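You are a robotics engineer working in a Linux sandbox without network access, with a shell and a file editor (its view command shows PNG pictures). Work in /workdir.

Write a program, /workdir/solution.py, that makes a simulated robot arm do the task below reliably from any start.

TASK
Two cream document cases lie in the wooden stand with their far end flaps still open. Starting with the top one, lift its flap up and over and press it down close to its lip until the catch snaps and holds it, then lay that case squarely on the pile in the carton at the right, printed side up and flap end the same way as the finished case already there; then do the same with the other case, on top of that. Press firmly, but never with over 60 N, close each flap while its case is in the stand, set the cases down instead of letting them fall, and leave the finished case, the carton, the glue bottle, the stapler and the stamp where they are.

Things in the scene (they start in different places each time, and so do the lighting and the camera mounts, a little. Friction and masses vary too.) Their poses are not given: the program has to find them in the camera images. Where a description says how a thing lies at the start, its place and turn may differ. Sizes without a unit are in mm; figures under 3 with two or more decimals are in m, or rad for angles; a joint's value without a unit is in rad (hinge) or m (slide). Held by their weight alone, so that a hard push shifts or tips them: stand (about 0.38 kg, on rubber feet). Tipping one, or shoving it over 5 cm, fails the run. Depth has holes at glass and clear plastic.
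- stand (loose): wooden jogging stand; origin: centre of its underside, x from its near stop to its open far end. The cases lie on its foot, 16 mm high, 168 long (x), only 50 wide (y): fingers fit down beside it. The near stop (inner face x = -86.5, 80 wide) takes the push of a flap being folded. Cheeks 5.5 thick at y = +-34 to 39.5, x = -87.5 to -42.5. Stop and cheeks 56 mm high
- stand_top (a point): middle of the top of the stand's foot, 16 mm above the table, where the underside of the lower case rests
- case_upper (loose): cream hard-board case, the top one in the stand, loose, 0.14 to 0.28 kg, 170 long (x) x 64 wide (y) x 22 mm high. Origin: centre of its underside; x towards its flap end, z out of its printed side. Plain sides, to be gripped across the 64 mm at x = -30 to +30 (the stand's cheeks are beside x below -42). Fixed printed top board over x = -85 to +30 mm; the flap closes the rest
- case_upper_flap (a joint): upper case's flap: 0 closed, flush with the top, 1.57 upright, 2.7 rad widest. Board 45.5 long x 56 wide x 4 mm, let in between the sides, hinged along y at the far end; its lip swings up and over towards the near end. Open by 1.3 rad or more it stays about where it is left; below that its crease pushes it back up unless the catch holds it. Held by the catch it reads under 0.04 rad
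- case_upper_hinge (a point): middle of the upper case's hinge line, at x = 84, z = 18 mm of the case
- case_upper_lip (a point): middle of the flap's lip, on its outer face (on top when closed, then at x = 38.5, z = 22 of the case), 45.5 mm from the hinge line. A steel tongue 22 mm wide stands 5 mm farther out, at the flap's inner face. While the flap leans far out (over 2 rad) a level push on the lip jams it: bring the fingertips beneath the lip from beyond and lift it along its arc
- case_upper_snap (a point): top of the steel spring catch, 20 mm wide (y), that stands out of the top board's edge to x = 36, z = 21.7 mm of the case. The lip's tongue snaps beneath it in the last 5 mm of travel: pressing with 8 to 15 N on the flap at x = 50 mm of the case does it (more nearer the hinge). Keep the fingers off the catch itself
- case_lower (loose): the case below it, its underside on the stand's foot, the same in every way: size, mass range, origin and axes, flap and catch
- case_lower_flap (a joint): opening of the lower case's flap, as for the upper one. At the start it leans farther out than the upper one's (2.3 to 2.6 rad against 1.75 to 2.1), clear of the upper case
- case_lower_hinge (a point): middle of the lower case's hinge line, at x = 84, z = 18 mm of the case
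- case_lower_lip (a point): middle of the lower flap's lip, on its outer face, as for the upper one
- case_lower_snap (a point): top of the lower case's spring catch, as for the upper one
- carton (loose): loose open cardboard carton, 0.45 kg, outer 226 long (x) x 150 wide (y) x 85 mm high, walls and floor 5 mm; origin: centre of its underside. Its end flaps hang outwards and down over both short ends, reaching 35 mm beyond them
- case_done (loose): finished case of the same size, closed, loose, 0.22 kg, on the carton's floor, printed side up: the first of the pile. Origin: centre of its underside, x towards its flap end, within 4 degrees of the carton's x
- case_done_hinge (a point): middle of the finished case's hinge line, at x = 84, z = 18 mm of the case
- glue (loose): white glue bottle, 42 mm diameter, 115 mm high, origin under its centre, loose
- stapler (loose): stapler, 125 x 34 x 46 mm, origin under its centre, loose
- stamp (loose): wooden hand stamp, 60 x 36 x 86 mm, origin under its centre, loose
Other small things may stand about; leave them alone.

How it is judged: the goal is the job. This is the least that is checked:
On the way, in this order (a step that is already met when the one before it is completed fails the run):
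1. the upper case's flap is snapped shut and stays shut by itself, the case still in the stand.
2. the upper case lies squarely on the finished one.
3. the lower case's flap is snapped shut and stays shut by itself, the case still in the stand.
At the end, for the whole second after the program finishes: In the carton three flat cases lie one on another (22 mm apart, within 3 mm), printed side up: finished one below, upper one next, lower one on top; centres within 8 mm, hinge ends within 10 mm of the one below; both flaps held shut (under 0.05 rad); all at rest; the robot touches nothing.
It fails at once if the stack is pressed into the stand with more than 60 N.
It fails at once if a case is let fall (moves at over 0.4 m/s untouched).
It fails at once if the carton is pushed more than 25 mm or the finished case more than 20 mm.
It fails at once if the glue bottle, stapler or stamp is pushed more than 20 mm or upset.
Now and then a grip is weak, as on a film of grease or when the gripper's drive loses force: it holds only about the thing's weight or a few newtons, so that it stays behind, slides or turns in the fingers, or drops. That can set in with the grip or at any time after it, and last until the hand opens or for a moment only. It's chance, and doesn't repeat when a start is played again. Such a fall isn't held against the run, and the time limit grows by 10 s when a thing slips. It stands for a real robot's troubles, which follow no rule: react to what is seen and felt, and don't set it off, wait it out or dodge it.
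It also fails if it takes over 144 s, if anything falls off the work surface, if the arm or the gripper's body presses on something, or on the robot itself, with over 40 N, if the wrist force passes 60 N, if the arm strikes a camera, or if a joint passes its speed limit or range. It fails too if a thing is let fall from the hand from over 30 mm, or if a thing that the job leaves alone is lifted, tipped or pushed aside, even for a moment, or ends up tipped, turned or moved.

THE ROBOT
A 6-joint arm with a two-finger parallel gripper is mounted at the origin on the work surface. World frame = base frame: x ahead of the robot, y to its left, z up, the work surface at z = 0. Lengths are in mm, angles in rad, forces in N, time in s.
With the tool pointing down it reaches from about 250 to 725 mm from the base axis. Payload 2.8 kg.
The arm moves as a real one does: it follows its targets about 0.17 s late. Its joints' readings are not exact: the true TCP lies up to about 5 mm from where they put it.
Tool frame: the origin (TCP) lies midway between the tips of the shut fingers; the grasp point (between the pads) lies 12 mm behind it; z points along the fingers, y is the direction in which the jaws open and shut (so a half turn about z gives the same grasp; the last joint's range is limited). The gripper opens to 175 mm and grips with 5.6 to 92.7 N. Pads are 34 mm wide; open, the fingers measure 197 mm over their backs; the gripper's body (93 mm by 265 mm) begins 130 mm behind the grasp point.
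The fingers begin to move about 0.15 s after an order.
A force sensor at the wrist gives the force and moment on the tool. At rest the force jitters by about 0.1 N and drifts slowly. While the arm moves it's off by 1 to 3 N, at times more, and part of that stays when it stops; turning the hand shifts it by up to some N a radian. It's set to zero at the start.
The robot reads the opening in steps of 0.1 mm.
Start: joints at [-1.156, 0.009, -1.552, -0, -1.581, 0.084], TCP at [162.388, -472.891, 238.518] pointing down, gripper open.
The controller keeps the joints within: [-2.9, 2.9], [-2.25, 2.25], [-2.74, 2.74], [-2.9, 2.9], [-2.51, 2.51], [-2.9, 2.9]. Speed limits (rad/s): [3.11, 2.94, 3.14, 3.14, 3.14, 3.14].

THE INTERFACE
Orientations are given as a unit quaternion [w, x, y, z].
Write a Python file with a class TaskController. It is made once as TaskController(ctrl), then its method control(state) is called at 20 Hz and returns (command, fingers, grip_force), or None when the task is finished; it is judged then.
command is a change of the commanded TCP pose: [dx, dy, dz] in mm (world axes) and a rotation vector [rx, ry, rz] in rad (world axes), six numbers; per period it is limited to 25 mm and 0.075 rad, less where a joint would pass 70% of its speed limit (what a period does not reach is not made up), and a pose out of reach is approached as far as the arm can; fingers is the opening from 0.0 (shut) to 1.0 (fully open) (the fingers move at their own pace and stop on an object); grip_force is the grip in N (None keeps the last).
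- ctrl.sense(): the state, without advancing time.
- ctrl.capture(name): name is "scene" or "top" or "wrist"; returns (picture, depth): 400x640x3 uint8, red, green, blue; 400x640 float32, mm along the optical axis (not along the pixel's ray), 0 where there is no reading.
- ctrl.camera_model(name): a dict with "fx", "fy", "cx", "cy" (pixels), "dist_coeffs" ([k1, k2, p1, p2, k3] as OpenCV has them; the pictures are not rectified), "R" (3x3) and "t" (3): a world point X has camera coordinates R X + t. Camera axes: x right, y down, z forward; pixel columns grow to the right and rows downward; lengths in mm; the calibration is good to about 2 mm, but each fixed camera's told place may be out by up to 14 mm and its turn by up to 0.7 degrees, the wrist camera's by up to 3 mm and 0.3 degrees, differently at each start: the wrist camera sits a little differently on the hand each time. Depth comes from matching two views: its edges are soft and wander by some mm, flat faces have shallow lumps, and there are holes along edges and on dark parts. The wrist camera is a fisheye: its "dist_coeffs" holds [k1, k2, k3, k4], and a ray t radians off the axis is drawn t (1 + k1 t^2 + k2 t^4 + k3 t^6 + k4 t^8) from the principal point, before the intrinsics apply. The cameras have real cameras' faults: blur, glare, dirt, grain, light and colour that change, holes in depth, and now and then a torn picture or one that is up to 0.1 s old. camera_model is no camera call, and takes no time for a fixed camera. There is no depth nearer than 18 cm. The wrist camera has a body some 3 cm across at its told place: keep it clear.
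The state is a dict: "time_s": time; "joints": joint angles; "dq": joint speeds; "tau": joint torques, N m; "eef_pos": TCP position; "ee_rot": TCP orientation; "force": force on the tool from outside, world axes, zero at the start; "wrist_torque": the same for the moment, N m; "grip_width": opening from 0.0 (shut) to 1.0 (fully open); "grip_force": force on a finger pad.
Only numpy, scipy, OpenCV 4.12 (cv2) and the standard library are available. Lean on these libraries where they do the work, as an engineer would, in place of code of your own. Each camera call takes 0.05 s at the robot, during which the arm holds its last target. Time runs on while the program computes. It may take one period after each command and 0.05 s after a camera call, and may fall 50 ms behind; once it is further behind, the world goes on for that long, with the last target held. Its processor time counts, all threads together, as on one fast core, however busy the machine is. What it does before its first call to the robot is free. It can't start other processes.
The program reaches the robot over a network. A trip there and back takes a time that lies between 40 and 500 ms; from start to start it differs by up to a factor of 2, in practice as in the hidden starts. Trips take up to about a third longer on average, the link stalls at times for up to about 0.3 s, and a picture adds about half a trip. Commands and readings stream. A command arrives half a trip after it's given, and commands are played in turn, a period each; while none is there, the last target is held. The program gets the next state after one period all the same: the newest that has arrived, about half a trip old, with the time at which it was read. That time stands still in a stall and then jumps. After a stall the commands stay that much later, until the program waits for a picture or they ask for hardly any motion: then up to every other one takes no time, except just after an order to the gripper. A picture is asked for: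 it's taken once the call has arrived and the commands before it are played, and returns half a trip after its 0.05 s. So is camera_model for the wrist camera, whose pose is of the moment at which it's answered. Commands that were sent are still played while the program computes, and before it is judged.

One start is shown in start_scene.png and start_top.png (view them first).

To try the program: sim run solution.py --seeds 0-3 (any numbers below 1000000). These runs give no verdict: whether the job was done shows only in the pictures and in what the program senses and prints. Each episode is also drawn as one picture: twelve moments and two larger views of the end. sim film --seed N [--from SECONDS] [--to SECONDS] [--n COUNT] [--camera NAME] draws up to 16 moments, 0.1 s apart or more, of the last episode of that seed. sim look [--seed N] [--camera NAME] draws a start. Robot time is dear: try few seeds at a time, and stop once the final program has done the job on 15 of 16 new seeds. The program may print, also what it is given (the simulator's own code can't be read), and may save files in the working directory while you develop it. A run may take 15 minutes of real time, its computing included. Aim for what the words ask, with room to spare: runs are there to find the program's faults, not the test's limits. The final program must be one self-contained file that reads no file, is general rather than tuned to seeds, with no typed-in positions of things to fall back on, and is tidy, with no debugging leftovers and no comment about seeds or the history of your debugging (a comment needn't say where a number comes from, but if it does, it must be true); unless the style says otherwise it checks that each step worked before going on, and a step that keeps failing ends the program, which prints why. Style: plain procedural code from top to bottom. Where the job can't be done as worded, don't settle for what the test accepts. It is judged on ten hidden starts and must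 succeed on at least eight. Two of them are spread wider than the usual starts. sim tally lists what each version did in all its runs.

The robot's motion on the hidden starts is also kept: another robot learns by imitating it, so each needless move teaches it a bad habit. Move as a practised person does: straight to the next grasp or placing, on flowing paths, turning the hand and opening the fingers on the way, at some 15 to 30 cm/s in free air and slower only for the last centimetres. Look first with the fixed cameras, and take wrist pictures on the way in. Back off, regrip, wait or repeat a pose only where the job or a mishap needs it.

View /workdir/start_scene.png

View /workdir/start_top.png

```bash
cd /workdir; ls -la; sim --help; sim run --help; sim film --help; sim look --help; python -V; nproc
```

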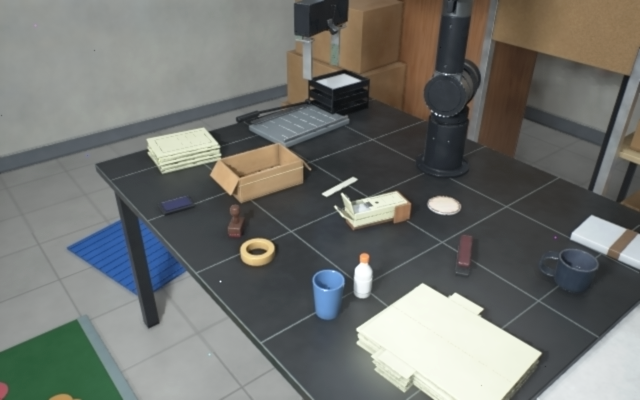

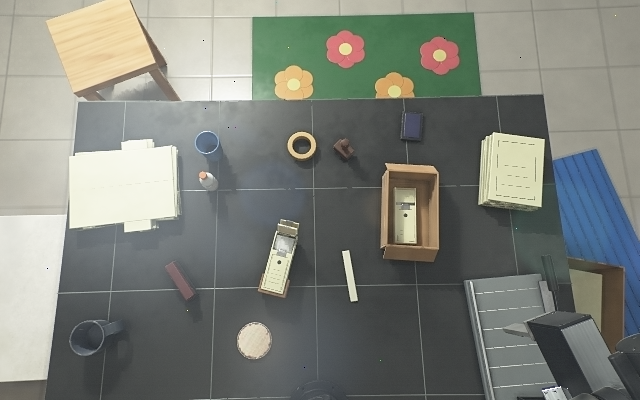

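```text
total 588
drwxr-xr-x  3 agent agent   4096 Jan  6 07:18 .
drwxr-xr-x 23 root  root    4096 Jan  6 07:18 ..
drwxr-xr-x  2 agent agent   4096 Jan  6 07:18 pics
-rw-r--r--  1 agent agent 281602 Jan  1  1970 start_scene.png
-rw-r--r--  1 agent agent 304488 Jan  1  1970 start_top.png
usage: sim [-h] {run,look,film,tally} ...

positional arguments:
  {run,look,film,tally}

options:
  -h, --help            show this help message and exit
usage: sim run [-h] [--seeds SEEDS] [--film] program

positional arguments:
  program

options:
  -h, --help     show this help message and exit
  --seeds SEEDS
  --film
usage: sim film [-h] [--seed SEED] [--from START] [--to STOP] [--n N]
                [--camera CAMERA]

options:
  -h, --help       show this help message and exit
  --seed SEED
  --from START
  --to STOP
  --n N
  --camera CAMERA
usage: sim look [-h] [--seed SEED] [--camera CAMERA]

options:
  -h, --help       show this help message and exit
  --seed SEED
  --camera CAMERA
Python 3.13.15
4
```

```bash
cd /workdir; mkdir -p dev data; cat > dev/probe.py <<'E'
import numpy as np, pickle, time, os
class TaskController:
    def __init__(s, ctrl):
        s.c=ctrl; s.n=0
    def control(s, st):
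        c=s.c
        d={'state':st}
        print(st)
        for n in ['top','scene','wrist']:
            t=c.sense()['time_s']
            d[n]=c.capture(n); t1=c.sense()['time_s']; d[n+'_m']=c.camera_model(n)
            print(n,t,t1,c.sense()['time_s'], d[n+'_m'])
        d['top2']=c.capture('top')
        k=len([f for f in os.listdir('/workdir/data') if f.startswith('p')])
        pickle.dump(d,open('/workdir/data/p%d.pkl'%k,'wb'))
        return None
E
sim run dev/probe.py --seeds 0-5; ls data pics
```

```text
seed 0: ran (3.62 s)
  peaks (forces smoothed over 0.04 s; joint_speed as a share of its limit): {'wrist_N': 0.04, 'joint_speed': 0.0}
  printed:
    {'time_s': 0.0, 'joints': array([-1.15640847e+00,  8.92026726e-03, -1.55232575e+00,  1.15285130e-04,
           -1.58090322e+00,  8.35780747e-02]), 'dq': array([ 7.88310471e-04, -5.53121850e-04, -1.30603565e-03, -5.83153872e-04,
           -1.17843199e-03,  8.12885554e-05]), 'tau': array([ 4.72938412e-02, -2.57070950e+01,  3.14607262e+01, -1.26956446e+00,
            1.46911936e-02,  2.32049873e-02]), 'eef_pos': array([ 162.39759819, -472.80628448,  238.24037014]), 'ee_rot': array([-1.91767217e-04,  8.13882662e-01, -5.81029200e-01, -2.09747258e-04]), 'force': array([0., 0., 0.]), 'wrist_torque': array([-8.53928778e-05, -1.20150507e-03,  7.26802913e-04]), 'grip_force': 0.0, 'grip_width': 0.9997484851949239}
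    top 0.0 0.3583 0.3583 {'fx': 404.4, 'fy': 404.4, 'cx': 310.3, 'cy': 203.7, 'dist_coeffs': array([0.0579, 0.    , 0.    , 0.    , 0.    ]), 'R': array([[-0.029882  , -0.99954925, -0.0028916 ],
           [-0.97494243,  0.02978412, -0.22045446],
           [ 0.22044121, -0.00376848, -0.97539298]]), 't': array([  29.00040655,  588.80511924, 1108.40284522])}
    scene 0.3583 0.8667 0.8667 {'fx': 537.22, 'fy': 537.22, 'cx': 319.5, 'cy': 199.5, 'dist_coeffs': array([0., 0., 0., 0., 0.]), 'R': array([[-0.78155369,  0.62367505,  0.01425728],
           [ 0.32974747,  0.43240524, -0.83922126],
           [-0.52956628, -0.65119517, -0.54360318]]), 't': array([ 415.01649707, -131.08208406, 1901.91257754])}
    wrist 0.8667 1.3667 1.6667 {'fx': 299.90000000000003, 'fy': 299.96, 'cx': 322.62, 'cy': 211.208, 'dist_coeffs': array([-2.25e-02,  9.90e-04, -1.69e-03, -3.00e-05]), 'R': array([[-0.94616134, -0.32369362,  0.00107905],
           [-0.3150376 ,  0.92161526,  0.22666414],
           [-0.0743642 ,  0.2141209 , -0.97397238]]), 't': array([  8.59990499, 457.21699887, 600.84996424])}
seed 1: ran (4.78 s)
  peaks (forces smoothed over 0.04 s; joint_speed as a share of its limit): {'wrist_N': 0.04, 'joint_speed': 0.0}
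  printed:
    {'time_s': 0.0, 'joints': array([-1.15639821e+00,  8.92966914e-03, -1.55234006e+00,  1.05073419e-04,
           -1.58090032e+00,  8.36052103e-02]), 'dq': array([-3.15291401e-04,  2.24840502e-04, -1.07065640e-03,  1.46251572e-05,
            1.89254754e-03,  1.47378068e-03]), 'tau': array([  0.05985712, -25.78306502,  31.4894    ,  -1.26096077,
             0.07871086,   0.05398158]), 'eef_pos': array([ 162.39660927, -472.80166219,  238.22911778]), 'ee_rot': array([-1.92692369e-04,  8.13877727e-01, -5.81036108e-01, -2.21304089e-04]), 'force': array([0., 0., 0.]), 'wrist_torque': array([0.01392613, 0.00928355, 0.00524752]), 'grip_force': 0.0, 'grip_width': 0.9997484851949239}
    top 0.0 0.5417 0.5417 {'fx': 404.4, 'fy': 404.4, 'cx': 310.3, 'cy': 203.7, 'dist_coeffs': array([0.0579, 0.    , 0.    , 0.    , 0.    ]), 'R': array([[-0.03832552, -0.9991511 , -0.01510729],
           [-0.97275416,  0.0407638 , -0.22822722],
           [ 0.22864931,  0.00594875, -0.97349068]]), 't': array([  59.33179492,  573.4719565 , 1123.7355796 ])}
    scene 0.5417 1.2833 1.2833 {'fx': 537.22, 'fy': 537.22, 'cx': 319.5, 'cy': 199.5, 'dist_coeffs': array([0., 0., 0., 0., 0.]), 'R': array([[-0.77515396,  0.63172568,  0.00768132],
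           [ 0.33464338,  0.42087342, -0.84313663],
           [-0.53586392, -0.65099019, -0.53764452]]), 't': array([ 421.16457522, -155.1463827 , 1871.06954742])}
    wrist 1.2833 2.0167 2.5083 {'fx': 299.90000000000003, 'fy': 299.96, 'cx': 322.62, 'cy': 211.208, 'dist_coeffs': array([-2.25e-02,  9.90e-04, -1.69e-03, -3.00e-05]), 'R': array([[-0.94616124, -0.3236939 ,  0.00107886],
           [-0.31503793,  0.92161518,  0.22666398],
           [-0.07436404,  0.21412079, -0.97397242]]), 't': array([  8.59740055, 457.21637457, 600.85169927])}
seed 2: ran (3.63 s)
  peaks (forces smoothed over 0.04 s; joint_speed as a share of its limit): {'wrist_N': 0.04, 'joint_speed': 0.0}
  printed:
    {'time_s': 0.0, 'joints': array([-1.15638440e+00,  8.93002028e-03, -1.55233346e+00,  1.14328451e-04,
           -1.58091148e+00,  8.36134408e-02]), 'dq': array([-0.00051431, -0.00077156,  0.001307  ,  0.00065685,  0.00111926,
           -0.00109218]), 'tau': array([ 4.75019650e-02, -2.58341329e+01,  3.14584622e+01, -1.27071940e+00,
            1.99480671e-02, -4.17008925e-02]), 'eef_pos': array([ 162.4058193 , -472.79616309,  238.2317454 ]), 'ee_rot': array([-1.97923107e-04,  8.13879374e-01, -5.81033800e-01, -2.21053682e-04]), 'force': array([0., 0., 0.]), 'wrist_torque': array([-0.00021378,  0.00202316,  0.00152565]), 'grip_force': 0.0, 'grip_width': 0.9997484851949239}
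    top 0.0 0.35 0.35 {'fx': 404.4, 'fy': 404.4, 'cx': 310.3, 'cy': 203.7, 'dist_coeffs': array([0.0579, 0.    , 0.    , 0.    , 0.    ]), 'R': array([[-9.75587319e-02, -9.95229694e-01,  3.87018618e-04],
           [-9.68897961e-01,  9.48886532e-02, -2.28545146e-01],
           [ 2.27418192e-01, -2.26715562e-02, -9.73533239e-01]]), 't': array([  73.04432481,  590.99028122, 1134.97108406])}
    scene 0.35 0.85 0.85 {'fx': 537.22, 'fy': 537.22, 'cx': 319.5, 'cy': 199.5, 'dist_coeffs': array([0., 0., 0., 0., 0.]), 'R': array([[-0.77671605,  0.62958964, -0.01814013],
           [ 0.35109842,  0.408875  , -0.84234858],
           [-0.52291689, -0.66063464, -0.5386277 ]]), 't': array([ 436.64511062, -162.87867867, 1903.13120267])}
    wrist 0.85 1.3583 1.675 {'fx': 299.90000000000003, 'fy': 299.96, 'cx': 322.62, 'cy': 211.208, 'dist_coeffs': array([-2.25e-02,  9.90e-04, -1.69e-03, -3.00e-05]), 'R': array([[-0.94616134, -0.32369362,  0.00107905],
           [-0.3150376 ,  0.92161526,  0.22666414],
           [-0.0743642 ,  0.2141209 , -0.97397238]]), 't': array([  8.59525684, 457.21502396, 600.85300845])}
seed 3: ran (4.03 s)
  peaks (forces smoothed over 0.04 s; joint_speed as a share of its limit): {'wrist_N': 0.04, 'joint_speed': 0.0}
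  printed:
    {'time_s': 0.0, 'joints': array([-1.15639435e+00,  8.92817437e-03, -1.55234371e+00,  1.13162588e-04,
           -1.58088651e+00,  8.35998047e-02]), 'dq': array([-0.00077713,  0.00074089,  0.00046679,  0.00097453, -0.00016301,
           -0.00071741]), 'tau': array([-9.87174130e-04, -2.59199321e+01,  3.14454104e+01, -1.20572274e+00,
            4.72866753e-02, -8.27692292e-03]), 'eef_pos': array([ 162.40314975, -472.80358289,  238.22764547]), 'ee_rot': array([-1.93191119e-04,  8.13880443e-01, -5.81032307e-01, -2.14228526e-04]), 'force': array([0., 0., 0.]), 'wrist_torque': array([-0.01096327,  0.00171715,  0.00835757]), 'grip_force': 0.0, 'grip_width': 0.9997484851949239}
    top 0.0 0.4167 0.4167 {'fx': 404.4, 'fy': 404.4, 'cx': 310.3, 'cy': 203.7, 'dist_coeffs': array([0.0579, 0.    , 0.    , 0.    , 0.    ]), 'R': array([[ 0.02328762, -0.99972803, -0.00124656],
           [-0.98062061, -0.02259988, -0.19460847],
           [ 0.19452737,  0.00575437, -0.98088021]]), 't': array([  19.81502923,  569.00028795, 1150.43349671])}
    scene 0.4167 1.0 1.0 {'fx': 537.22, 'fy': 537.22, 'cx': 319.5, 'cy': 199.5, 'dist_coeffs': array([0., 0., 0., 0., 0.]), 'R': array([[-0.78059357,  0.62496414, -0.00966923],
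           [ 0.3416023 ,  0.41361143, -0.84393925],
           [-0.52343246, -0.66207658, -0.53635161]]), 't': array([ 449.26924332, -146.62834782, 1896.24617745])}
    wrist 1.0 1.5833 1.9583 {'fx': 299.90000000000003, 'fy': 299.96, 'cx': 322.62, 'cy': 211.208, 'dist_coeffs': array([-2.25e-02,  9.90e-04, -1.69e-03, -3.00e-05]), 'R': array([[-0.94616122, -0.32369396,  0.00107891],
           [-0.31503798,  0.92161519,  0.22666387],
           [-0.07436407,  0.21412067, -0.97397245]]), 't': array([  8.59872838, 457.21581227, 600.85077563])}
seed 4: ran (4.56 s)
  peaks (forces smoothed over 0.04 s; joint_speed as a share of its limit): {'wrist_N': 0.04, 'joint_speed': 0.0}
  printed:
    {'time_s': 0.0, 'joints': array([-1.15639579e+00,  8.93010105e-03, -1.55233636e+00,  1.21388632e-04,
           -1.58089818e+00,  8.35991054e-02]), 'dq': array([-0.00018415,  0.00032142, -0.00016179, -0.00063131, -0.00058433,
            0.00046091]), 'tau': array([  0.03739842, -25.87908377,  31.44515086,  -1.24774483,
            -0.03186337,  -0.03167179]), 'eef_pos': array([ 162.404773  , -472.80074341,  238.22991219]), 'ee_rot': array([-1.98322151e-04,  8.13880250e-01, -5.81032575e-01, -2.14810242e-04]), 'force': array([0., 0., 0.]), 'wrist_torque': array([ 0.0019448 , -0.00363742,  0.01702134]), 'grip_force': 0.0, 'grip_width': 0.9997484851949239}
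    top 0.0 0.475 0.475 {'fx': 404.4, 'fy': 404.4, 'cx': 310.3, 'cy': 203.7, 'dist_coeffs': array([0.0579, 0.    , 0.    , 0.    , 0.    ]), 'R': array([[ 0.07692772, -0.9970332 ,  0.00263083],
           [-0.97047586, -0.07548312, -0.22908275],
           [ 0.22860169,  0.01506966, -0.9734034 ]]), 't': array([ -11.84382087,  578.74220077, 1122.87023058])}
    scene 0.475 1.2 1.2 {'fx': 537.22, 'fy': 537.22, 'cx': 319.5, 'cy': 199.5, 'dist_coeffs': array([0., 0., 0., 0., 0.]), 'R': array([[-0.77147359,  0.63624775, -0.00415942],
           [ 0.33654843,  0.4025119 , -0.85130449],
           [-0.53996635, -0.65815877, -0.52465548]]), 't': array([ 403.01153513, -123.97428452, 1921.27243377])}
    wrist 1.2 1.9 2.3417 {'fx': 299.90000000000003, 'fy': 299.96, 'cx': 322.62, 'cy': 211.208, 'dist_coeffs': array([-2.25e-02,  9.90e-04, -1.69e-03, -3.00e-05]), 'R': array([[-0.94616138, -0.3236935 ,  0.00107907],
           [-0.3150375 ,  0.92161534,  0.22666394],
           [-0.07436413,  0.21412072, -0.97397243]]), 't': array([  8.59687412, 457.21694813, 600.85192736])}
seed 5: ran (3.88 s)
  peaks (forces smoothed over 0.04 s; joint_speed as a share of its limit): {'wrist_N': 0.04, 'joint_speed': 0.0}
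  printed:
    {'time_s': 0.0, 'joints': array([-1.15639358e+00,  8.91922300e-03, -1.55233903e+00,  9.75177968e-05,
           -1.58089623e+00,  8.35862148e-02]), 'dq': array([ 4.23920466e-04,  1.62779131e-03, -4.85904852e-04, -1.34334999e-03,
            6.44113929e-04,  5.61962922e-05]), 'tau': array([ 4.31289659e-02, -2.59852654e+01,  3.13871230e+01, -1.22104238e+00,
           -4.74126546e-02,  2.70032592e-02]), 'eef_pos': array([ 162.39703451, -472.80453368,  238.23521327]), 'ee_rot': array([-1.85468720e-04,  8.13884572e-01, -5.81026525e-01, -2.16542218e-04]), 'force': array([0., 0., 0.]), 'wrist_torque': array([-0.01638118, -0.00576144, -0.00139754]), 'grip_force': 0.0, 'grip_width': 0.9997484851949239}
    top 0.0 0.3833 0.3833 {'fx': 404.4, 'fy': 404.4, 'cx': 310.3, 'cy': 203.7, 'dist_coeffs': array([0.0579, 0.    , 0.    , 0.    , 0.    ]), 'R': array([[-0.10603078, -0.99435821, -0.00303722],
           [-0.970066  ,  0.10411056, -0.21939223],
           [ 0.21847067, -0.02031603, -0.97563201]]), 't': array([  75.56923506,  570.48803402, 1117.48068041])}
    scene 0.3833 0.95 0.95 {'fx': 537.22, 'fy': 537.22, 'cx': 319.5, 'cy': 199.5, 'dist_coeffs': array([0., 0., 0., 0., 0.]), 'R': array([[-0.79784539,  0.60249855,  0.02093392],
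           [ 0.30411746,  0.43221743, -0.84894091],
           [-0.52053367, -0.67095722, -0.52807301]]), 't': array([ 466.00091339, -101.54489248, 1886.989181  ])}
    wrist 0.95 1.5167 1.8583 {'fx': 299.90000000000003, 'fy': 299.96, 'cx': 322.62, 'cy': 211.208, 'dist_coeffs': array([-2.25e-02,  9.90e-04, -1.69e-03, -3.00e-05]), 'R': array([[-0.94616136, -0.32369355,  0.00107892],
           [-0.31503757,  0.92161528,  0.22666409],
           [-0.07436405,  0.2141209 , -0.9739724 ]]), 't': array([  8.59710281, 457.21529162, 600.85184403])}
6 run
data:
p0.pkl
p1.pkl
p2.pkl
p3.pkl
p4.pkl
p5.pkl

pics:
```

```bash
cd /workdir; cat > dev/v.py <<'E'
import pickle,cv2,numpy as np
rows=[]
for k in range(6):
    d=pickle.load(open(f'data/p{k}.pkl','rb'))
    rows.append(d['top'][0][:,:,::-1])
cv2.imwrite('pics/tops.png',np.vstack([np.hstack(rows[i:i+2]) for i in (0,2,4)]))
d=pickle.load(open(f'data/p0.pkl','rb'))
o=[]
for n in ['top','scene','wrist']:
    im,z=d[n]
    lo,hi=np.percentile(z[z>0],[5,70])
    c=cv2.applyColorMap(np.clip((z-lo)/(hi-lo)*255,0,255).astype(np.uint8),cv2.COLORMAP_TURBO);c[z==0]=0
    o.append(np.hstack([im[:,:,::-1],c]))
cv2.imwrite('pics/a.png',np.vstack(o))
E
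python dev/v.py; sim look --seed 0; sim look --help; ls pics; python -c "import matplotlib"
```

View /workdir/pics/tops.png

View /workdir/pics/a.png

```text
picture: /workdir/pics/look_1.png
usage: sim look [-h] [--seed SEED] [--camera CAMERA]

options:
  -h, --help       show this help message and exit
  --seed SEED
  --camera CAMERA
a.png
look_1.png
tops.png
Traceback (most recent call last):
  File "<string>", line 1, in <module>
    import matplotlib
ModuleNotFoundError: No module named 'matplotlib'
```

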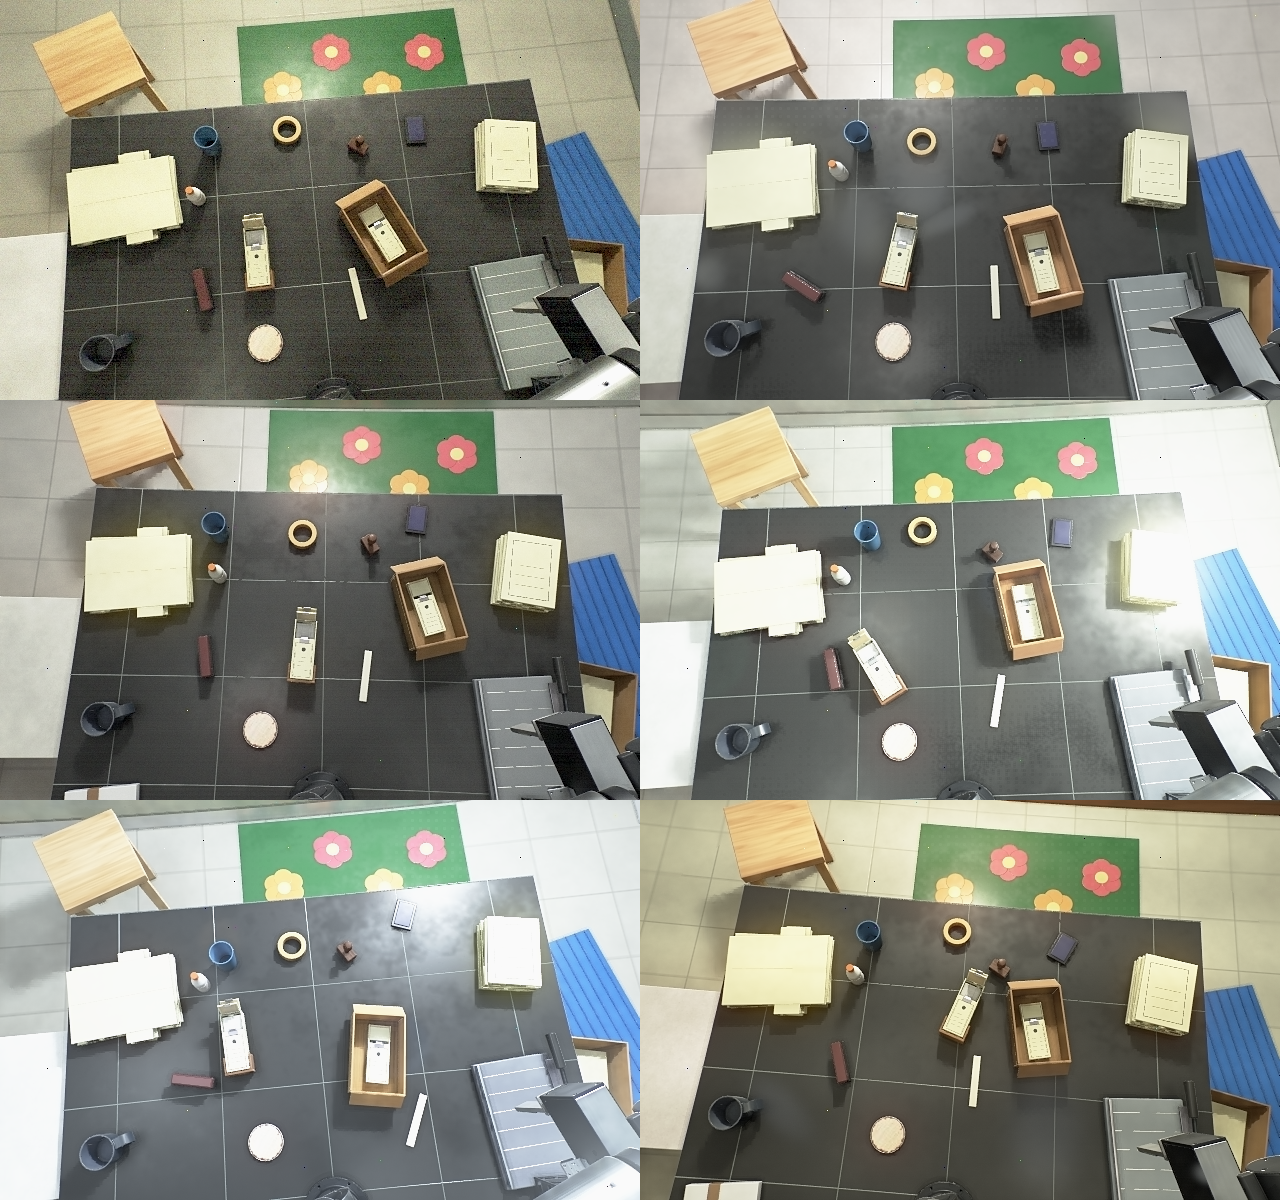

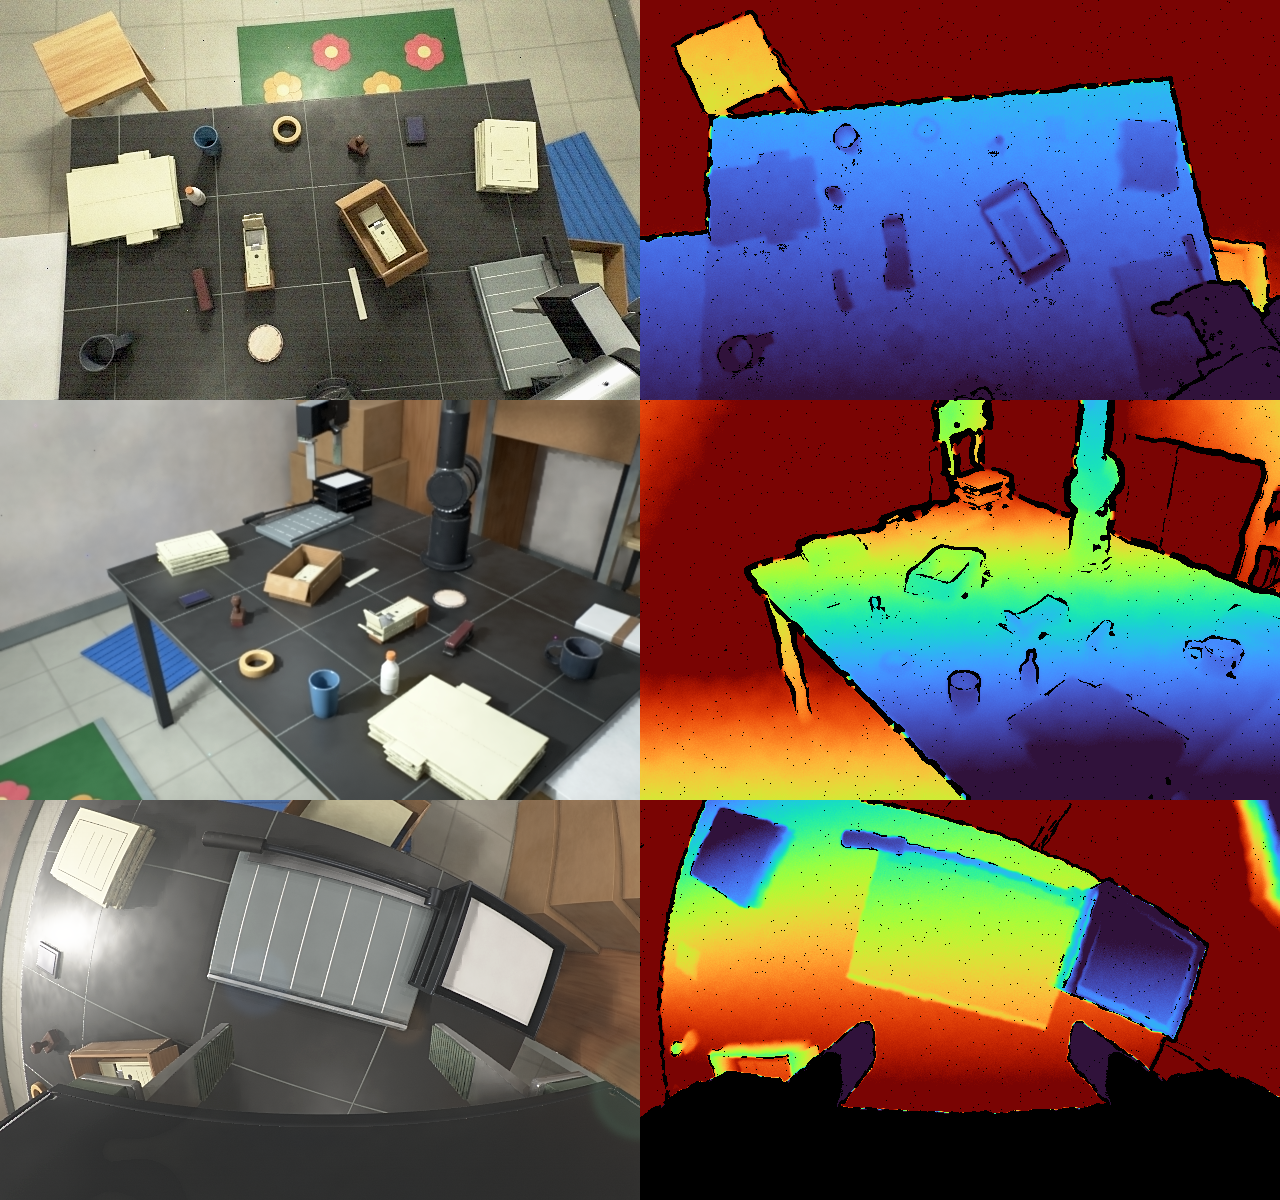

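```bash
cd /workdir; cat > dev/geo.py <<'E'
import pickle,cv2,numpy as np
from scipy.spatial.transform import Rotation as Rot
def Kof(m): return np.array([[m['fx'],0,m['cx']],[0,m['fy'],m['cy']],[0,0,1.]])
def rays(m):
    uv=np.stack(np.meshgrid(np.arange(640.),np.arange(400.)),-1).reshape(-1,1,2)
    d=np.asarray(m['dist_coeffs'],float)
    xy=cv2.fisheye.undistortPoints(uv,Kof(m),d) if len(d)==4 else cv2.undistortPoints(uv,Kof(m),d)
    return np.concatenate([xy.reshape(400,640,2),np.ones((400,640,1))],-1)
def cloud(m,z): return (rays(m)*z[...,None]-m['t'])@m['R']
def proj(m,X):
    c=X@m['R'].T+m['t']; d=np.asarray(m['dist_coeffs'],float); x=c[...,:2]/c[...,2:]
    r=np.linalg.norm(x,axis=-1)+1e-9
    if len(d)==4:
        t=np.arctan(r); s=t*(1+d[0]*t**2+d[1]*t**4+d[2]*t**6+d[3]*t**8)/r
    else: s=1+d[0]*r*r
    return x*s[...,None]*[m['fx'],m['fy']]+[m['cx'],m['cy']]
def cm(z,lo,hi,bad=None):
    c=cv2.applyColorMap(np.clip((z-lo)/(hi-lo)*255,0,255).astype(np.uint8),cv2.COLORMAP_TURBO)
    if bad is not None: c[bad]=0
    return c
def R_of(q): return Rot.from_quat(np.roll(q,-1)).as_matrix()
E
cat > dev/v.py <<'E'
from geo import *
o=[]
for k in range(6):
    d=pickle.load(open(f'data/p{k}.pkl','rb'))
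    im,z=d['top'];P=cloud(d['top_m'],z)
    ok=(z>0)&(abs(P[...,2])<25)&(P[...,0]>200)&(P[...,0]<800)&(abs(P[...,1])<500)
    Q=P[ok]
    for i in range(4):
        A=np.c_[Q[:,:2],np.ones(len(Q))];c=np.linalg.lstsq(A,Q[:,2],rcond=None)[0];r=Q[:,2]-A@c;Q=Q[abs(r)<2.5*r.std()]
    print(c,r.std())
    h=P[...,2]-P[...,:2]@c[:2]-c[2]
    o.append(cv2.resize(cm(h,-10,110,z==0)[110:330,160:480],None,fx=2,fy=2,interpolation=cv2.INTER_NEAREST))
cv2.imwrite('pics/a.png',np.vstack([np.hstack(o[i:i+2]) for i in (0,2,4)]))
m=d['wrist_m'];s=d['state'];R=R_of(s['ee_rot'])
print(R.T@(-m['R'].T@m['t']-s['eef_pos']), R.T@m['R'].T)
for k in range(6):
    d=pickle.load(open(f'data/p{k}.pkl','rb'))
    im,z=d['wrist'];P=(cloud(m,z)-s['eef_pos'])@R
    for sg in(1,-1):
        ok=(z>0)&(P[...,2]<10)&(P[...,2]>-25)&(abs(P[...,0])<40)&(abs(P[...,1]*sg-90)<25)
        print(k,sg,np.percentile(P[ok],[2,50,98],axis=0).T.round(1).tolist())
E
python dev/v.py
```

View /workdir/pics/a.png

View /workdir/pics/look_1.png

```text
[4.42451254e-03 2.23921449e-03 7.72161808e+00] 2.9970994098488575
[-3.34324183e-03  1.66650408e-03  1.22924760e+01] 2.9233970596064642
[-2.02398656e-03 -7.74341542e-03  1.19802439e+01] 2.970935489282161
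[-2.64468098e-03  1.05103722e-02 -3.92745337e+00] 3.129489378620552
[-1.37167956e-03  1.80001628e-04 -1.77091171e+00] 3.013435475257508
[-2.98944360e-03  1.00324300e-03 -1.14657338e+01] 3.203479959026348
[  81.46176528   -8.42012046 -243.38610978] [[-1.17250562e-03 -9.74103370e-01 -2.26100088e-01]
 [ 9.99998650e-01 -1.40251505e-03  8.56658647e-04]
 [-1.15158285e-03 -2.26098778e-01  9.74103699e-01]]
0 1 [[-32.7, 1.3, 14.4], [86.9, 88.3, 106.0], [-24.8, -15.0, 5.6]]
0 -1 [[-20.7, 4.5, 15.4], [-102.0, -87.9, -86.7], [-24.5, -15.1, 4.0]]
1 1 [[-26.9, 2.9, 14.5], [87.5, 88.5, 108.4], [-24.6, -14.8, 6.6]]
1 -1 [[-25.9, 3.8, 15.1], [-102.1, -87.5, -86.6], [-24.5, -15.2, 4.3]]
2 1 [[-25.3, 3.7, 16.6], [86.5, 88.1, 103.4], [-24.4, -15.4, 5.5]]
2 -1 [[-22.5, 4.0, 16.6], [-103.5, -88.3, -86.9], [-24.8, -16.3, 5.2]]
3 1 [[-29.2, 3.9, 15.6], [84.7, 85.7, 100.6], [-24.5, -16.0, 2.7]]
3 -1 [[-27.9, 6.5, 15.8], [-108.2, -90.9, -89.4], [-24.7, -16.2, 4.0]]
4 1 [[-16.0, 7.4, 19.1], [86.9, 87.9, 104.2], [-24.8, -15.0, 5.9]]
4 -1 [[-16.0, 8.4, 19.5], [-98.9, -87.0, -85.5], [-24.5, -15.0, 5.7]]
5 1 [[-22.0, 4.7, 17.7], [86.5, 87.8, 102.1], [-24.7, -14.7, 4.1]]
5 -1 [[-20.8, 6.0, 17.1], [-102.8, -88.6, -87.4], [-24.4, -14.0, 5.0]]
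```

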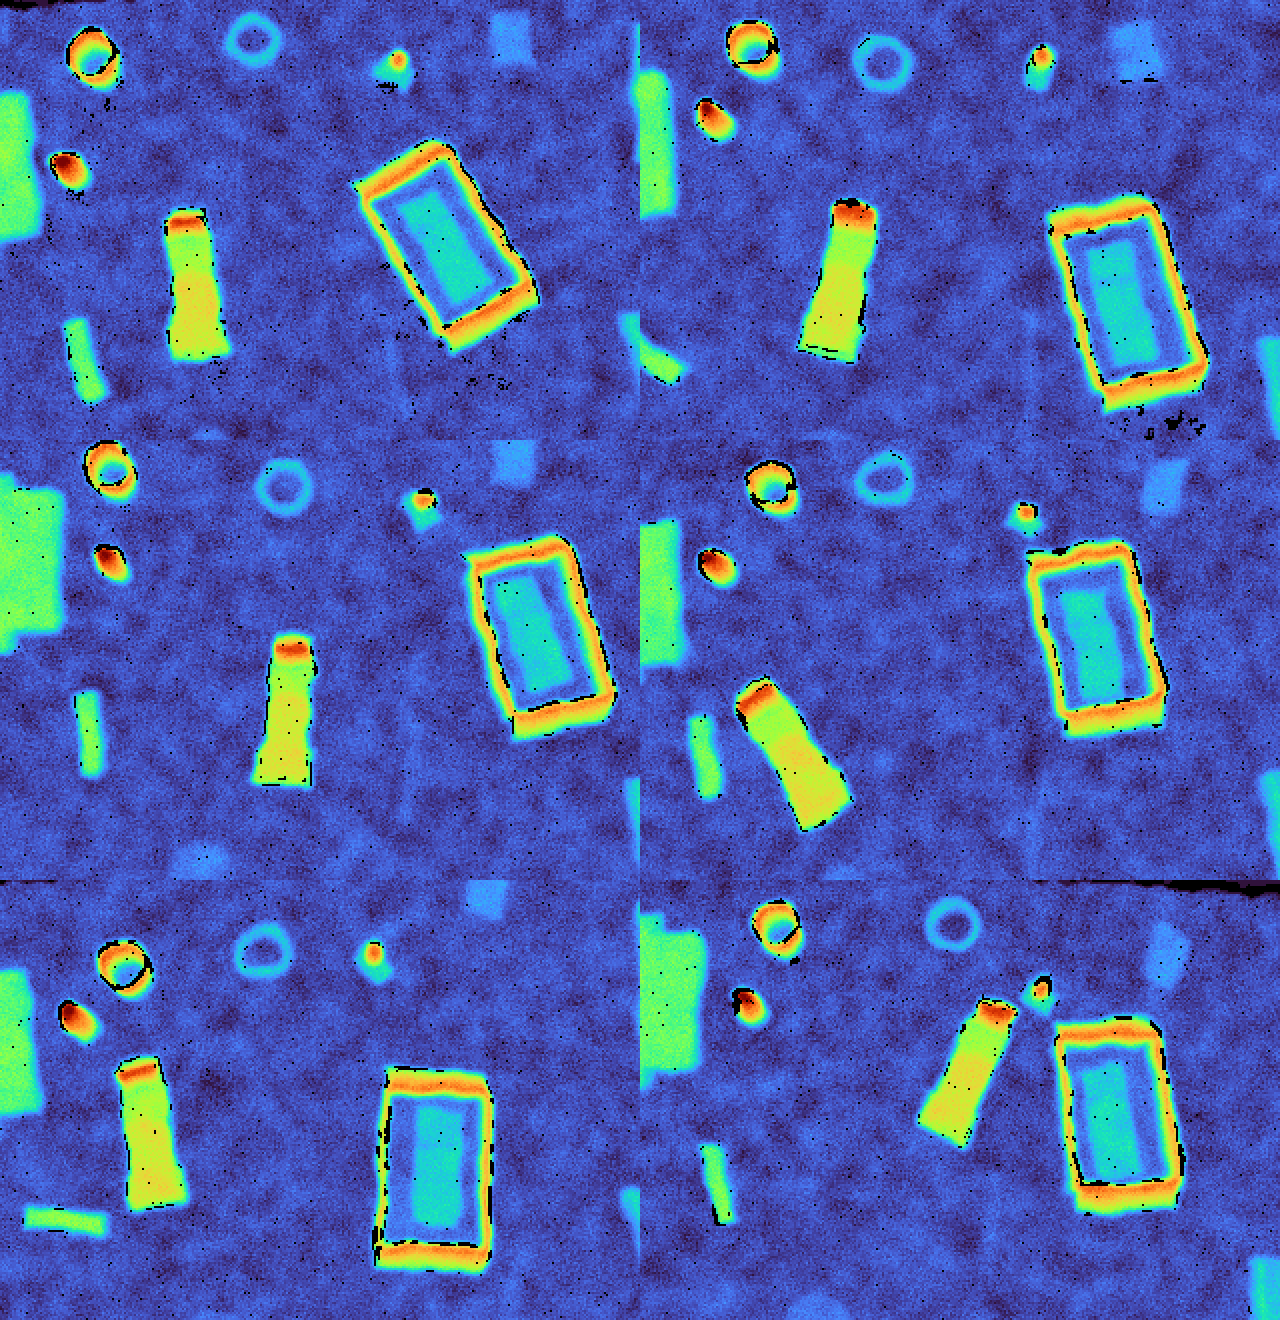

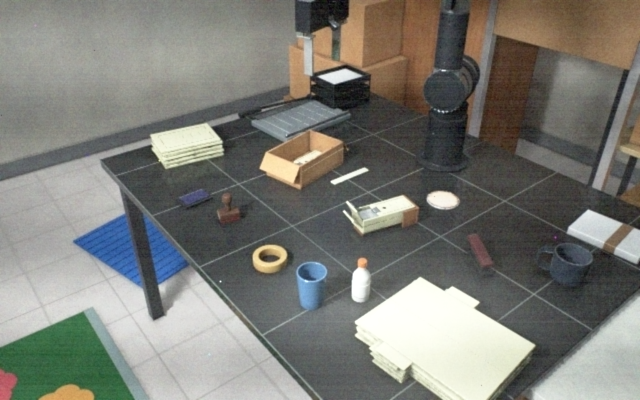

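```bash
cd /workdir; cat > dev/coarse.py <<'E'
import numpy as np, cv2
CELL=6.0
X0,Y0,NX,NY=130.,-540.,130,180
def height_map(P,z):
    P=P[::2,::2][z[::2,::2]>0]
    P=P[(P[:,0]>X0)&(P[:,0]<X0+NX*CELL)&(P[:,1]>Y0)&(P[:,1]<Y0+NY*CELL)&(P[:,2]>-40)&(P[:,2]<200)]
    Q=P[abs(P[:,2]-np.median(P[:,2]))<15][::4]
    for i in range(3):
        A=np.c_[Q[:,:2],np.ones(len(Q))];c=np.linalg.lstsq(A,Q[:,2],rcond=None)[0];r=Q[:,2]-A@c;Q=Q[abs(r)<2.5*r.std()]
    h=P[:,2]-P[:,:2]@c[:2]-c[2]
    k=((P[:,0]-X0)//CELL).astype(int)*NY+((P[:,1]-Y0)//CELL).astype(int)
    n=np.bincount(k,minlength=NX*NY).reshape(NX,NY).astype(np.float32);s=np.bincount(k,h,NX*NY).reshape(NX,NY).astype(np.float32)
    H=np.where(n>0,s/np.maximum(n,1),cv2.blur(s,(3,3))/np.maximum(cv2.blur(n,(3,3)),1e-3))
    return H.astype(np.float32)
STAND=[(-125,110,58,0),(-100,110,44,None),(-82,28,26,60),(38,72,24,48),(88,104,22,80)]
CARTON=[(-135,135,98,0),(-135,135,86,None),(-120,120,76,68),(-106,106,66,None),(-92,92,52,10),(-92,92,42,None),(-70,70,20,27)]
def match(H,shape,yaws):
    g=np.arange(-27,28)*CELL;X,Y=np.meshgrid(g,g,indexing='ij');best=(1e9,)
    Hc=np.clip(H,0,95)
    for a in yaws:
        u=np.cos(a)*X+np.sin(a)*Y;v=-np.sin(a)*X+np.cos(a)*Y
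        T=np.zeros(X.shape,np.float32);M=T.copy()
        for x0,x1,w,h in shape:
            s=(u>=x0)&(u<=x1)&(abs(v)<=w);T[s]=h or 0;M[s]=h is not None
        e=cv2.matchTemplate(Hc,T,cv2.TM_SQDIFF,mask=M)/M.sum()
        i,j=np.unravel_index(e.argmin(),e.shape)
        if e[i,j]<best[0]:best=(e[i,j],X0+(i+27.5)*CELL,Y0+(j+27.5)*CELL,a)
    return np.array(best[1:]),best[0]**.5
E
cat > dev/v.py <<'E'
from geo import *
from coarse import *
import time
for k in range(6):
    d=pickle.load(open(f'data/p{k}.pkl','rb'))
    im,z=d['top'];t=time.time();P=cloud(d['top_m'],z);H=height_map(P,z);t1=time.time()
    print(match(H,STAND,np.radians(np.arange(-180,180,5))),match(H,CARTON,np.radians(np.arange(-90,90,5))),t1-t,time.time()-t1)
E
python dev/v.py
```

```text
(array([457., 189.,   0.]), np.float32(4.4361734)) (array([ 4.99000000e+02, -1.89000000e+02,  4.36332313e-01]), np.float32(11.89533)) 0.05184054374694824 0.2035844326019287
(array([ 4.51000000e+02,  1.59000000e+02, -2.61799388e-01]), np.float32(4.380004)) (array([ 4.21000000e+02, -2.49000000e+02,  1.74532925e-01]), np.float32(13.193866)) 0.03111720085144043 0.20352792739868164
(array([ 4.33000000e+02,  5.10000000e+01, -8.72664626e-02]), np.float32(4.1490192)) (array([ 5.71000000e+02, -3.15000000e+02,  2.61799388e-01]), np.float32(13.830753)) 0.031812191009521484 0.20894122123718262
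(array([391.        , 255.        ,   0.52359878]), np.float32(4.5492654)) (array([ 5.65000000e+02, -1.95000000e+02,  1.74532925e-01]), np.float32(12.752159)) 0.028878211975097656 0.2065105438232422
(array([4.93000000e+02, 2.49000000e+02, 8.72664626e-02]), np.float32(4.058842)) (array([ 4.15000000e+02, -1.65000000e+02, -1.74532925e-01]), np.float32(15.124047)) 0.03162503242492676 0.20709919929504395
(array([ 5.7700000e+02, -3.0000000e+00, -3.4906585e-01]), np.float32(4.3166704)) (array([ 5.41000000e+02, -2.37000000e+02,  1.74532925e-01]), np.float32(13.492018)) 0.02733755111694336 0.1984851360321045
```

```bash
cd /workdir; cat dev/coarse.py > dev/probe2.py; cat dev/geo.py >> dev/probe2.py; cat >> dev/probe2.py <<'E'
def tool_R(yaw): return Rot.from_euler('z',yaw)*Rot.from_euler('x',np.pi)
class TaskController:
    def __init__(s, ctrl):
        s.c=ctrl; s.g=s.job(); s.log=[]; s.pics=[]; s.f=1.0
    def control(s, st):
        s.st=st
        r=next(s.g,None)
        s.log.append((st,s.cmd.copy(),s.f))
        if r is None:
            pickle.dump((s.log,s.pics),open('/workdir/data/w%s.pkl'%s.name,'wb'))
        return r
    def go(s,*pts,v=250):
        P=[s.cmd]
        for p in pts:
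            n=int(max(np.linalg.norm((p-P[-1])[:3])/v,abs(p[3]-P[-1][3])/1.1)/.05)+1
            P+=list(np.linspace(P[-1],p,n+1)[1:])
        w=np.hanning(10)[1:-1];w/=w.sum()
        D=np.diff(P,axis=0);D=np.stack([np.convolve(D[:,i],w) for i in range(4)],1)
        for d in D:
            s.cmd=s.cmd+d
            yield np.r_[d[:3],0,0,d[3]],s.f,40.
    def wait(s,n):
        for i in range(n): yield np.zeros(6),s.f,40.
    def pic(s,tag,cam='wrist'):
        im=s.c.capture(cam);st=s.c.sense();m=s.c.camera_model(cam)
        s.pics.append((tag,im,m,st,s.cmd.copy()))
    def job(s):
        R=R_of(s.st['ee_rot']);s.cmd=np.r_[s.st['eef_pos'],np.arctan2(R[1,0],R[0,0])]
        s.pic('top','top');_,(im,z),m,_,_=s.pics[-1]
        s.name='%03d'%(abs(m['t'][0]*1000)%1000);print(s.name)
        H=height_map(cloud(m,z),z)
        S=match(H,STAND,np.radians(np.arange(-180,180,5)))[0];C=match(H,CARTON,np.radians(np.arange(-90,90,5)))[0]
        print(S,C)
        at=lambda F,x,y,z:np.array([F[0]+np.cos(F[2])*x-np.sin(F[2])*y,F[1]+np.sin(F[2])*x+np.cos(F[2])*y,z,F[2]])
        yield from s.go(at(C,-10,0,150));yield from s.wait(6);s.pic('carton')
        yield from s.go(at(S,0,0,140));yield from s.wait(6);s.pic('stand')
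        s.f=0.
        yield from s.wait(40);s.pic('shut');s.pic('scene','scene')
        s.f=.52
        yield from s.go(at(S,0,0,85));yield from s.wait(16);s.pic('low')
E
sim run dev/probe2.py --seeds 0-5; ls data
```

```text
seed 0: ran (13.55 s, 0.23 s of it while the program computed)
  peaks (forces smoothed over 0.04 s; joint_speed as a share of its limit): {'wrist_N': 1.8, 'joint_speed': 0.27}
  printed:
    000
    [ 4.51000000e+02  1.59000000e+02 -2.61799388e-01] [ 4.21000000e+02 -2.49000000e+02  1.74532925e-01]
seed 1: ran (16.65 s, 0.23 s of it while the program computed)
  peaks (forces smoothed over 0.04 s; joint_speed as a share of its limit): {'wrist_N': 1.83, 'joint_speed': 0.17}
  printed:
    331
    [391.         255.           0.52359878] [ 5.65000000e+02 -1.95000000e+02  1.74532925e-01]
seed 2: ran (13.89 s, 0.23 s of it while the program computed)
  peaks (forces smoothed over 0.04 s; joint_speed as a share of its limit): {'wrist_N': 1.77, 'joint_speed': 0.26}
  printed:
    044
    [457. 189.   0.] [ 4.99000000e+02 -1.89000000e+02  4.36332313e-01]
seed 3: ran (14.63 s, 0.23 s of it while the program computed)
  peaks (forces smoothed over 0.04 s; joint_speed as a share of its limit): {'wrist_N': 1.85, 'joint_speed': 0.23}
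  printed:
    815
    [ 4.33000000e+02  5.10000000e+01 -8.72664626e-02] [ 5.71000000e+02 -3.15000000e+02  2.61799388e-01]
seed 4: ran (15.14 s, 0.23 s of it while the program computed)
  peaks (forces smoothed over 0.04 s; joint_speed as a share of its limit): {'wrist_N': 1.83, 'joint_speed': 0.3}
  printed:
    843
    [ 5.7700000e+02 -3.0000000e+00 -3.4906585e-01] [ 5.41000000e+02 -2.37000000e+02  1.74532925e-01]
seed 5: ran (14.37 s, 0.23 s of it while the program computed)
  peaks (forces smoothed over 0.04 s; joint_speed as a share of its limit): {'wrist_N': 1.84, 'joint_speed': 0.18}
  printed:
    569
    [4.93000000e+02 2.49000000e+02 8.72664626e-02] [ 4.15000000e+02 -1.65000000e+02 -1.74532925e-01]
seed 0 drawn, picture: /workdir/pics/film_12_0.png
seed 1 drawn, picture: /workdir/pics/film_12_1.png
seed 2 drawn, picture: /workdir/pics/film_12_2.png
seed 3 drawn, picture: /workdir/pics/film_12_3.png
seed 4 drawn, picture: /workdir/pics/film_12_4.png
seed 5 drawn, picture: /workdir/pics/film_12_5.png
6 run
p0.pkl
p1.pkl
p2.pkl
p3.pkl
p4.pkl
p5.pkl
w000.pkl
w044.pkl
w331.pkl
w569.pkl
w815.pkl
w843.pkl
```

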